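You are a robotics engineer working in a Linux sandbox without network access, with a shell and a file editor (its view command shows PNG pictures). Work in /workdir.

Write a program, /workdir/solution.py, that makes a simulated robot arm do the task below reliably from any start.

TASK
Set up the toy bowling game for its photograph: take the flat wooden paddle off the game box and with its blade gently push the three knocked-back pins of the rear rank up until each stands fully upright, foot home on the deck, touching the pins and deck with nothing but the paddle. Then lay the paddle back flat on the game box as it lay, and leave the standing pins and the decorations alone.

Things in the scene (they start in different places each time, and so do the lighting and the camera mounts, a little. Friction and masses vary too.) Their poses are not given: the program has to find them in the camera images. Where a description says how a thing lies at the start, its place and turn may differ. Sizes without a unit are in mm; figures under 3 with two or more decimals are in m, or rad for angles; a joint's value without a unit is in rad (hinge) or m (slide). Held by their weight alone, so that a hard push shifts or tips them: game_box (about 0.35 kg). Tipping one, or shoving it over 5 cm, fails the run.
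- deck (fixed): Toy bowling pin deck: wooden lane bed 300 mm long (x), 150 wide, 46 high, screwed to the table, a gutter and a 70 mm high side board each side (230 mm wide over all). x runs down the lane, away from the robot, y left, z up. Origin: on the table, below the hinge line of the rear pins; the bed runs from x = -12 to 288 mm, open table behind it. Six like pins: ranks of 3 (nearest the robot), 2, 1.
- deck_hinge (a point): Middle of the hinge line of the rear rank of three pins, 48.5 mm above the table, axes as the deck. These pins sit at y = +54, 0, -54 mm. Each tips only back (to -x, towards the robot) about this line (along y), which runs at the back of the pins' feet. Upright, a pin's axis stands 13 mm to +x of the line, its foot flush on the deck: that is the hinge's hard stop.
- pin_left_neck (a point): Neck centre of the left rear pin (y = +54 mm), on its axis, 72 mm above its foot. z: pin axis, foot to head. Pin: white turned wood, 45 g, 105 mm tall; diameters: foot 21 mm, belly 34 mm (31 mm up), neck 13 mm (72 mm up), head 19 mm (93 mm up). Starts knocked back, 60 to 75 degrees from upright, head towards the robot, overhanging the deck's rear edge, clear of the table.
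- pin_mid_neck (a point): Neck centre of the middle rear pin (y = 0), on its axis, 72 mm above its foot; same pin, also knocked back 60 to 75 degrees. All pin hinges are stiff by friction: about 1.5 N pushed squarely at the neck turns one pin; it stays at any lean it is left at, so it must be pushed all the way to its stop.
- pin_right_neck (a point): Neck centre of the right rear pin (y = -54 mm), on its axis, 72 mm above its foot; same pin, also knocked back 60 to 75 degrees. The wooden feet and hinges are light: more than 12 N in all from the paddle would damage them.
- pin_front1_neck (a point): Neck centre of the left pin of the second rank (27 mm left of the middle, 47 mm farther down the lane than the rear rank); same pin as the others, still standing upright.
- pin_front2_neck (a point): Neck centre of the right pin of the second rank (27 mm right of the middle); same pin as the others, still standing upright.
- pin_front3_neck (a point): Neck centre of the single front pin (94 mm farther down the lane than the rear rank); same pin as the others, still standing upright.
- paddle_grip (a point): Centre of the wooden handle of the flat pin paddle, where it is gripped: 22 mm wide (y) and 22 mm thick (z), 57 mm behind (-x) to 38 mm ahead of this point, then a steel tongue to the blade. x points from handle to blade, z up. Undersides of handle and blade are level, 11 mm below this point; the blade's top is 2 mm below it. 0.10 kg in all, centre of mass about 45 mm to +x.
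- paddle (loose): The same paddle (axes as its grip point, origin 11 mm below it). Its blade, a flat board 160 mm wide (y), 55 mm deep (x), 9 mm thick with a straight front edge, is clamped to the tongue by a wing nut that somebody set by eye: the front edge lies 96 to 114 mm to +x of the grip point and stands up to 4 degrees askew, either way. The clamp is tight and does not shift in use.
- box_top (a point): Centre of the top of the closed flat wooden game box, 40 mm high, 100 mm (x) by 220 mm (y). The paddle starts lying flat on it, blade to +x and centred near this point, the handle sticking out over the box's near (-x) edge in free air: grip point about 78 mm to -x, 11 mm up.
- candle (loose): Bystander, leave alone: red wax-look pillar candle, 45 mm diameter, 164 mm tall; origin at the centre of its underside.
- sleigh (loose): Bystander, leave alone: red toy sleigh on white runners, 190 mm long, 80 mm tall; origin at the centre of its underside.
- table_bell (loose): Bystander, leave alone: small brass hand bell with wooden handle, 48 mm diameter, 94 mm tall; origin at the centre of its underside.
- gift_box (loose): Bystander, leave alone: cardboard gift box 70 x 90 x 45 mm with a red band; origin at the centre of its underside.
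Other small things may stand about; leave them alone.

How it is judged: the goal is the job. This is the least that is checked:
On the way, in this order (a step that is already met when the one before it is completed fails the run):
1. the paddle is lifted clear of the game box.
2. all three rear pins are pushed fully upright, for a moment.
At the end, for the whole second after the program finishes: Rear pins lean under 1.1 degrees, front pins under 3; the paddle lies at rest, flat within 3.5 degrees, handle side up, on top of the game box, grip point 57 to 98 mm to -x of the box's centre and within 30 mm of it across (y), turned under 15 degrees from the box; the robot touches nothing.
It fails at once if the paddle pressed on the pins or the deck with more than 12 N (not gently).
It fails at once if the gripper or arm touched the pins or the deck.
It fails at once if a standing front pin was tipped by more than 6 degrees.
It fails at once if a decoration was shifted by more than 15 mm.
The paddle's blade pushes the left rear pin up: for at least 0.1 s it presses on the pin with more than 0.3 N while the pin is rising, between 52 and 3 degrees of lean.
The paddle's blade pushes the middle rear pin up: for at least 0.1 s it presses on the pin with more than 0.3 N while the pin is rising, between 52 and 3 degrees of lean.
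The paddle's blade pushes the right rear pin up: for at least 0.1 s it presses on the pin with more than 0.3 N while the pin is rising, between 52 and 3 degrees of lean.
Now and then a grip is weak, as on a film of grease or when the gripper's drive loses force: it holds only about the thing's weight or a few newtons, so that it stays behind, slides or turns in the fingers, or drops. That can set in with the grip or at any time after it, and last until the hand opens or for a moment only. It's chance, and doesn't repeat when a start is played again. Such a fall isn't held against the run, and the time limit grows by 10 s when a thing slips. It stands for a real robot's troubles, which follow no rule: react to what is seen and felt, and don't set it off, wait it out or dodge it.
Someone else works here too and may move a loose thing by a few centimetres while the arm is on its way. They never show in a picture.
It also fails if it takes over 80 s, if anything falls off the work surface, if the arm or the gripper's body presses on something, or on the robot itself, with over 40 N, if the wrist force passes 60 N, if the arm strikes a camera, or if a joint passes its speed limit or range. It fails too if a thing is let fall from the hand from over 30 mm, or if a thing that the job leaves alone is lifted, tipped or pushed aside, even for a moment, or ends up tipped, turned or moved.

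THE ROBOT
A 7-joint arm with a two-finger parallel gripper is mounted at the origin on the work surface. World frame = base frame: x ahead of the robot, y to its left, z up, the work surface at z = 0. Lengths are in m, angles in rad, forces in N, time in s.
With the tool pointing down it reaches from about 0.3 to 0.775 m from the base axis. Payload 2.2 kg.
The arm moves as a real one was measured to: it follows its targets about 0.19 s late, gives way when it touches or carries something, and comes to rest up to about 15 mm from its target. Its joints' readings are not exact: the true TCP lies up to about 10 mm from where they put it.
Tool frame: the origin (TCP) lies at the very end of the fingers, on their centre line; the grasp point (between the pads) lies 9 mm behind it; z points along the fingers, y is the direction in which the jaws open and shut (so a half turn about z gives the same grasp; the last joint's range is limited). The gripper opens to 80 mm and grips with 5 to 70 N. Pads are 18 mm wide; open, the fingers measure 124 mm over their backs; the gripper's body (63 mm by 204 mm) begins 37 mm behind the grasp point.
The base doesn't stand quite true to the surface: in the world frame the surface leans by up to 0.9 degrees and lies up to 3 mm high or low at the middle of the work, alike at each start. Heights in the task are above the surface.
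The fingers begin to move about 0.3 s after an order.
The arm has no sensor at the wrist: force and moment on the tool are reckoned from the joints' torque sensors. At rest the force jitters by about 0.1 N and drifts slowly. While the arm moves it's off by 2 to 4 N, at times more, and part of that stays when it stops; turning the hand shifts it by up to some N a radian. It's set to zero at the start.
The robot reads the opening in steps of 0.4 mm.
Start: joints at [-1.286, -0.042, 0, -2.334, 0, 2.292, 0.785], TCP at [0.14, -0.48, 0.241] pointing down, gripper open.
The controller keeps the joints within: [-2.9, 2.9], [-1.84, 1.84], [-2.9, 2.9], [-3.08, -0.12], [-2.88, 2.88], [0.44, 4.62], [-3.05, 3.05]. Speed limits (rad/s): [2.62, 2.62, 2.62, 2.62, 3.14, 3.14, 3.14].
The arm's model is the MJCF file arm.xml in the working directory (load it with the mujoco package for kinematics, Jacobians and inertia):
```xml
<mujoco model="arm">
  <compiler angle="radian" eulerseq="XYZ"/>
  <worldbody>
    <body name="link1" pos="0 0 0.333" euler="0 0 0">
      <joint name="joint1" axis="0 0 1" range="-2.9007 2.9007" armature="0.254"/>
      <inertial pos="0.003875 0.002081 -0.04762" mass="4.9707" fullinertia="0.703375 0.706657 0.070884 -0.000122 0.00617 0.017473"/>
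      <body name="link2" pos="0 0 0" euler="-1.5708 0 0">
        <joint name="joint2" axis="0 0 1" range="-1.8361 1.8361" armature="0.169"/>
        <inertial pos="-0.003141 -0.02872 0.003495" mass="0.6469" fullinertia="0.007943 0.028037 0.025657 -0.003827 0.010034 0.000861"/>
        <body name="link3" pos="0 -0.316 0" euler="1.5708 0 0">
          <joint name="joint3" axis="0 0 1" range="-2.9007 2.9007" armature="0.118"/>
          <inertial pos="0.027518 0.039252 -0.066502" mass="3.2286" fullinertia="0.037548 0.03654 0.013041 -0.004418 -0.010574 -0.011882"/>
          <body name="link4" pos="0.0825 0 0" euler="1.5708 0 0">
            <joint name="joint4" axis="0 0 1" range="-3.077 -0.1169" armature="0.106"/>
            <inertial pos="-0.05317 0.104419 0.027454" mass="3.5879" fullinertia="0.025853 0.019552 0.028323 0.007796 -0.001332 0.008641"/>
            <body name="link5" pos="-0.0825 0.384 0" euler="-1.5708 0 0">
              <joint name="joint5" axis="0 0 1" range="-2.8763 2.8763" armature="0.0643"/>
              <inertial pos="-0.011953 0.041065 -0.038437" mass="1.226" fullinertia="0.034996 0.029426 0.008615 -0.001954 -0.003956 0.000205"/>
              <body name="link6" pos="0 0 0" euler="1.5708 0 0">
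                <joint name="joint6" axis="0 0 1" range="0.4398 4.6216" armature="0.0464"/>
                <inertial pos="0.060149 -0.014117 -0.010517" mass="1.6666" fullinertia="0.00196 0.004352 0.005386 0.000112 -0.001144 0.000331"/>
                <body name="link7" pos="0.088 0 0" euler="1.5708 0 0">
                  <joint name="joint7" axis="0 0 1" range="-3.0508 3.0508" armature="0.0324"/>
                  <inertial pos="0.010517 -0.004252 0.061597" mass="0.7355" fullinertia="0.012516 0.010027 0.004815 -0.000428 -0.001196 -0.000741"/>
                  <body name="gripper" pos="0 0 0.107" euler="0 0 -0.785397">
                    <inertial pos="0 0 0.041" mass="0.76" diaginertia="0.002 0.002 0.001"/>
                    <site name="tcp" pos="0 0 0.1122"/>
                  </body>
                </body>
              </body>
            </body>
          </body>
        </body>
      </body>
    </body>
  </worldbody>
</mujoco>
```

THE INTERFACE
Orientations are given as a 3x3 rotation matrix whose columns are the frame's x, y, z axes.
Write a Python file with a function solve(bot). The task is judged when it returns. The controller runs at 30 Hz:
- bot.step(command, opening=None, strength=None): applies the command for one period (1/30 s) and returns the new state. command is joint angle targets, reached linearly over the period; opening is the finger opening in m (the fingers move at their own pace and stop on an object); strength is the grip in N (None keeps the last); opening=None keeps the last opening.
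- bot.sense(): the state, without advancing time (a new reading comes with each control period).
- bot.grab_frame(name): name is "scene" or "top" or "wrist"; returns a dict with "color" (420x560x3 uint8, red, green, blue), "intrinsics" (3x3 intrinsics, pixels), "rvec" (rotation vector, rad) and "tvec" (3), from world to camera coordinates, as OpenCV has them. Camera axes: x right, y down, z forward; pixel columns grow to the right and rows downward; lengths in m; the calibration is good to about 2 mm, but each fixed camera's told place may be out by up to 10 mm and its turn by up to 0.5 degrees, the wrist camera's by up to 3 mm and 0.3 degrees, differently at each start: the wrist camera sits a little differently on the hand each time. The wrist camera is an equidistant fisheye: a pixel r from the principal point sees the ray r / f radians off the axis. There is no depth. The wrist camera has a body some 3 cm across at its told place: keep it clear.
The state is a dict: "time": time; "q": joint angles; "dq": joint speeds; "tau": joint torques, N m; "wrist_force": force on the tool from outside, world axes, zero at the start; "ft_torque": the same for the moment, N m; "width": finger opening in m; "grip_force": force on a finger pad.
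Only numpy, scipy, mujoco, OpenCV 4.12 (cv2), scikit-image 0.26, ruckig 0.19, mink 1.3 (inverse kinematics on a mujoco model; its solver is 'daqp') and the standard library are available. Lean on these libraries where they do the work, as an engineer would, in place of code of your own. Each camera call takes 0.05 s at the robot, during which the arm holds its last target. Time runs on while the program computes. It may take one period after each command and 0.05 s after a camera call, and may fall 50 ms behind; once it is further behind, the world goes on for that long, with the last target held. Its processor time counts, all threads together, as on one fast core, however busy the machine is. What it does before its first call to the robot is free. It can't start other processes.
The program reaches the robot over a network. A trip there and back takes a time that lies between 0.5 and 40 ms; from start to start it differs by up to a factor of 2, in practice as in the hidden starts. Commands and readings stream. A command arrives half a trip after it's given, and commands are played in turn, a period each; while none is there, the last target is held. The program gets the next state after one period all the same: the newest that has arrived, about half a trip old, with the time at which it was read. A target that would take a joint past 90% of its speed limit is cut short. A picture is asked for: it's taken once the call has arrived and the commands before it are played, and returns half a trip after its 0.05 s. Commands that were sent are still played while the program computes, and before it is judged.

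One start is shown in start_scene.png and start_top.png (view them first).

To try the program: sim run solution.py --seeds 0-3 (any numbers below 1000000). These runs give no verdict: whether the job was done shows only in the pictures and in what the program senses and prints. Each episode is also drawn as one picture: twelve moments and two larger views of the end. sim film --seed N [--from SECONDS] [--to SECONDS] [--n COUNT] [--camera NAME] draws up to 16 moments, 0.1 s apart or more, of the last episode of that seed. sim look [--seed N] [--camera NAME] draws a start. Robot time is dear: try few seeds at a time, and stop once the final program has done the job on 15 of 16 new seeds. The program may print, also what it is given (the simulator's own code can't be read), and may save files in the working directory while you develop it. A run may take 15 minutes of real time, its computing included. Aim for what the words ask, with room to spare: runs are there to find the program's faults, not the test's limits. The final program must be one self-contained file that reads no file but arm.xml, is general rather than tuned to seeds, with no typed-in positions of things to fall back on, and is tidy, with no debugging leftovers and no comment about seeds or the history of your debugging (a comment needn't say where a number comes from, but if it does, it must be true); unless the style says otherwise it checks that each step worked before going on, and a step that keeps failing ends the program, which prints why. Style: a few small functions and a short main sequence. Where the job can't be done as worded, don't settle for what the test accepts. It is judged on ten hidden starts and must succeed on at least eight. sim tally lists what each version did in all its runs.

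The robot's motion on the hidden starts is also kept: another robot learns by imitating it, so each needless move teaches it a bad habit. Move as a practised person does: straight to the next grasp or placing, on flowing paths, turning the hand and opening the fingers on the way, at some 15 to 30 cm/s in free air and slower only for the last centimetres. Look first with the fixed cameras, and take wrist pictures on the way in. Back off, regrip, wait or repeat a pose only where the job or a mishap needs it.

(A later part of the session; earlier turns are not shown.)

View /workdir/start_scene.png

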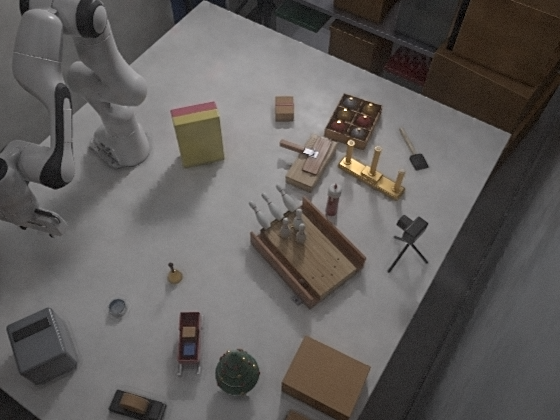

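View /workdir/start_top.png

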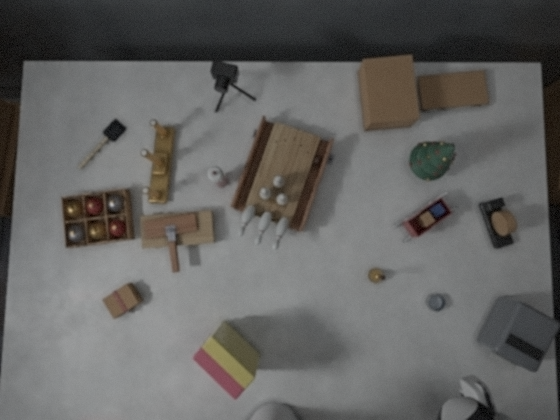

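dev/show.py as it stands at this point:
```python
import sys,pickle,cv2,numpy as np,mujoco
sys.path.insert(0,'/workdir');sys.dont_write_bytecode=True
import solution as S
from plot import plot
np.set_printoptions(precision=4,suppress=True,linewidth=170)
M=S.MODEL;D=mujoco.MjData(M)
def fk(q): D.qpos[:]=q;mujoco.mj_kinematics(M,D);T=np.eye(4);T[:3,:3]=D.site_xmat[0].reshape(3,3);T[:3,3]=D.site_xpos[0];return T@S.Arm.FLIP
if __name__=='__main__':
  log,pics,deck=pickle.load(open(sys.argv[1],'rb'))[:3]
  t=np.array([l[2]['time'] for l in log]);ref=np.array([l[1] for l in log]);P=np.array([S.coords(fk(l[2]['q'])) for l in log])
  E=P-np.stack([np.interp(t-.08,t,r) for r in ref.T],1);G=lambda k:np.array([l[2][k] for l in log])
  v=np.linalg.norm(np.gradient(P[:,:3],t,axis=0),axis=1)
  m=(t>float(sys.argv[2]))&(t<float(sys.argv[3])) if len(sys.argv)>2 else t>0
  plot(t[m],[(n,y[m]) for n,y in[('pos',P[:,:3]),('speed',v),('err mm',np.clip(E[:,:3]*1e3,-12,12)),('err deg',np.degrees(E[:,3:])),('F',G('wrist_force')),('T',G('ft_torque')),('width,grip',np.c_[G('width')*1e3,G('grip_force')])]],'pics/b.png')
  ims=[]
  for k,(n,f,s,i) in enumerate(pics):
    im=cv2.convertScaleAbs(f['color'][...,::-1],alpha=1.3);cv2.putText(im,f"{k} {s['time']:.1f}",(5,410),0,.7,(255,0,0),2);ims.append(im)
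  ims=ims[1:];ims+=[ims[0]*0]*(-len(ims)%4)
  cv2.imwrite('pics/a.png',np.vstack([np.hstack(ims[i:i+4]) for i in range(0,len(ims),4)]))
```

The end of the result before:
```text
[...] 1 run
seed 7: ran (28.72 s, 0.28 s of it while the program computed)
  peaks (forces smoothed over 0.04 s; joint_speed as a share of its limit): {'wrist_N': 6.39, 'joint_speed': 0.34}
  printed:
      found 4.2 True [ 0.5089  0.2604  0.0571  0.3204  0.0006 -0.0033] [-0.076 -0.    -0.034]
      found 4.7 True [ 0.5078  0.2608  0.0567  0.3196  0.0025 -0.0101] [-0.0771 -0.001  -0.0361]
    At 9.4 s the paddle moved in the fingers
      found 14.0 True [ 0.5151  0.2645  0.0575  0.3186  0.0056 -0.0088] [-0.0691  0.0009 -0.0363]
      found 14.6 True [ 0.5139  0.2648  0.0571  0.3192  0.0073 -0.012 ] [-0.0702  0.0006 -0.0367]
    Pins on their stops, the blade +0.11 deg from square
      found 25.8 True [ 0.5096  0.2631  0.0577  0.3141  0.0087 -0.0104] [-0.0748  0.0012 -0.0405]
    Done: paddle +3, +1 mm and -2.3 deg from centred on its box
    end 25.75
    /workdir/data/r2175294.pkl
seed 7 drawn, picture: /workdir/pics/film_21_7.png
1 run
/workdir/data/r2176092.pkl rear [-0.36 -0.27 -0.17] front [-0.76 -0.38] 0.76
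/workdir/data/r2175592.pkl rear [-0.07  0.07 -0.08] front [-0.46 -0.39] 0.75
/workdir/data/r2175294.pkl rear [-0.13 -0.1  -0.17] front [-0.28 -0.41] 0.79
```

```bash
cd /workdir; python dev/show.py data/r2175592.pkl
```

View /workdir/pics/a.png

View /workdir/pics/b.png

View /workdir/pics/film_20_9.png

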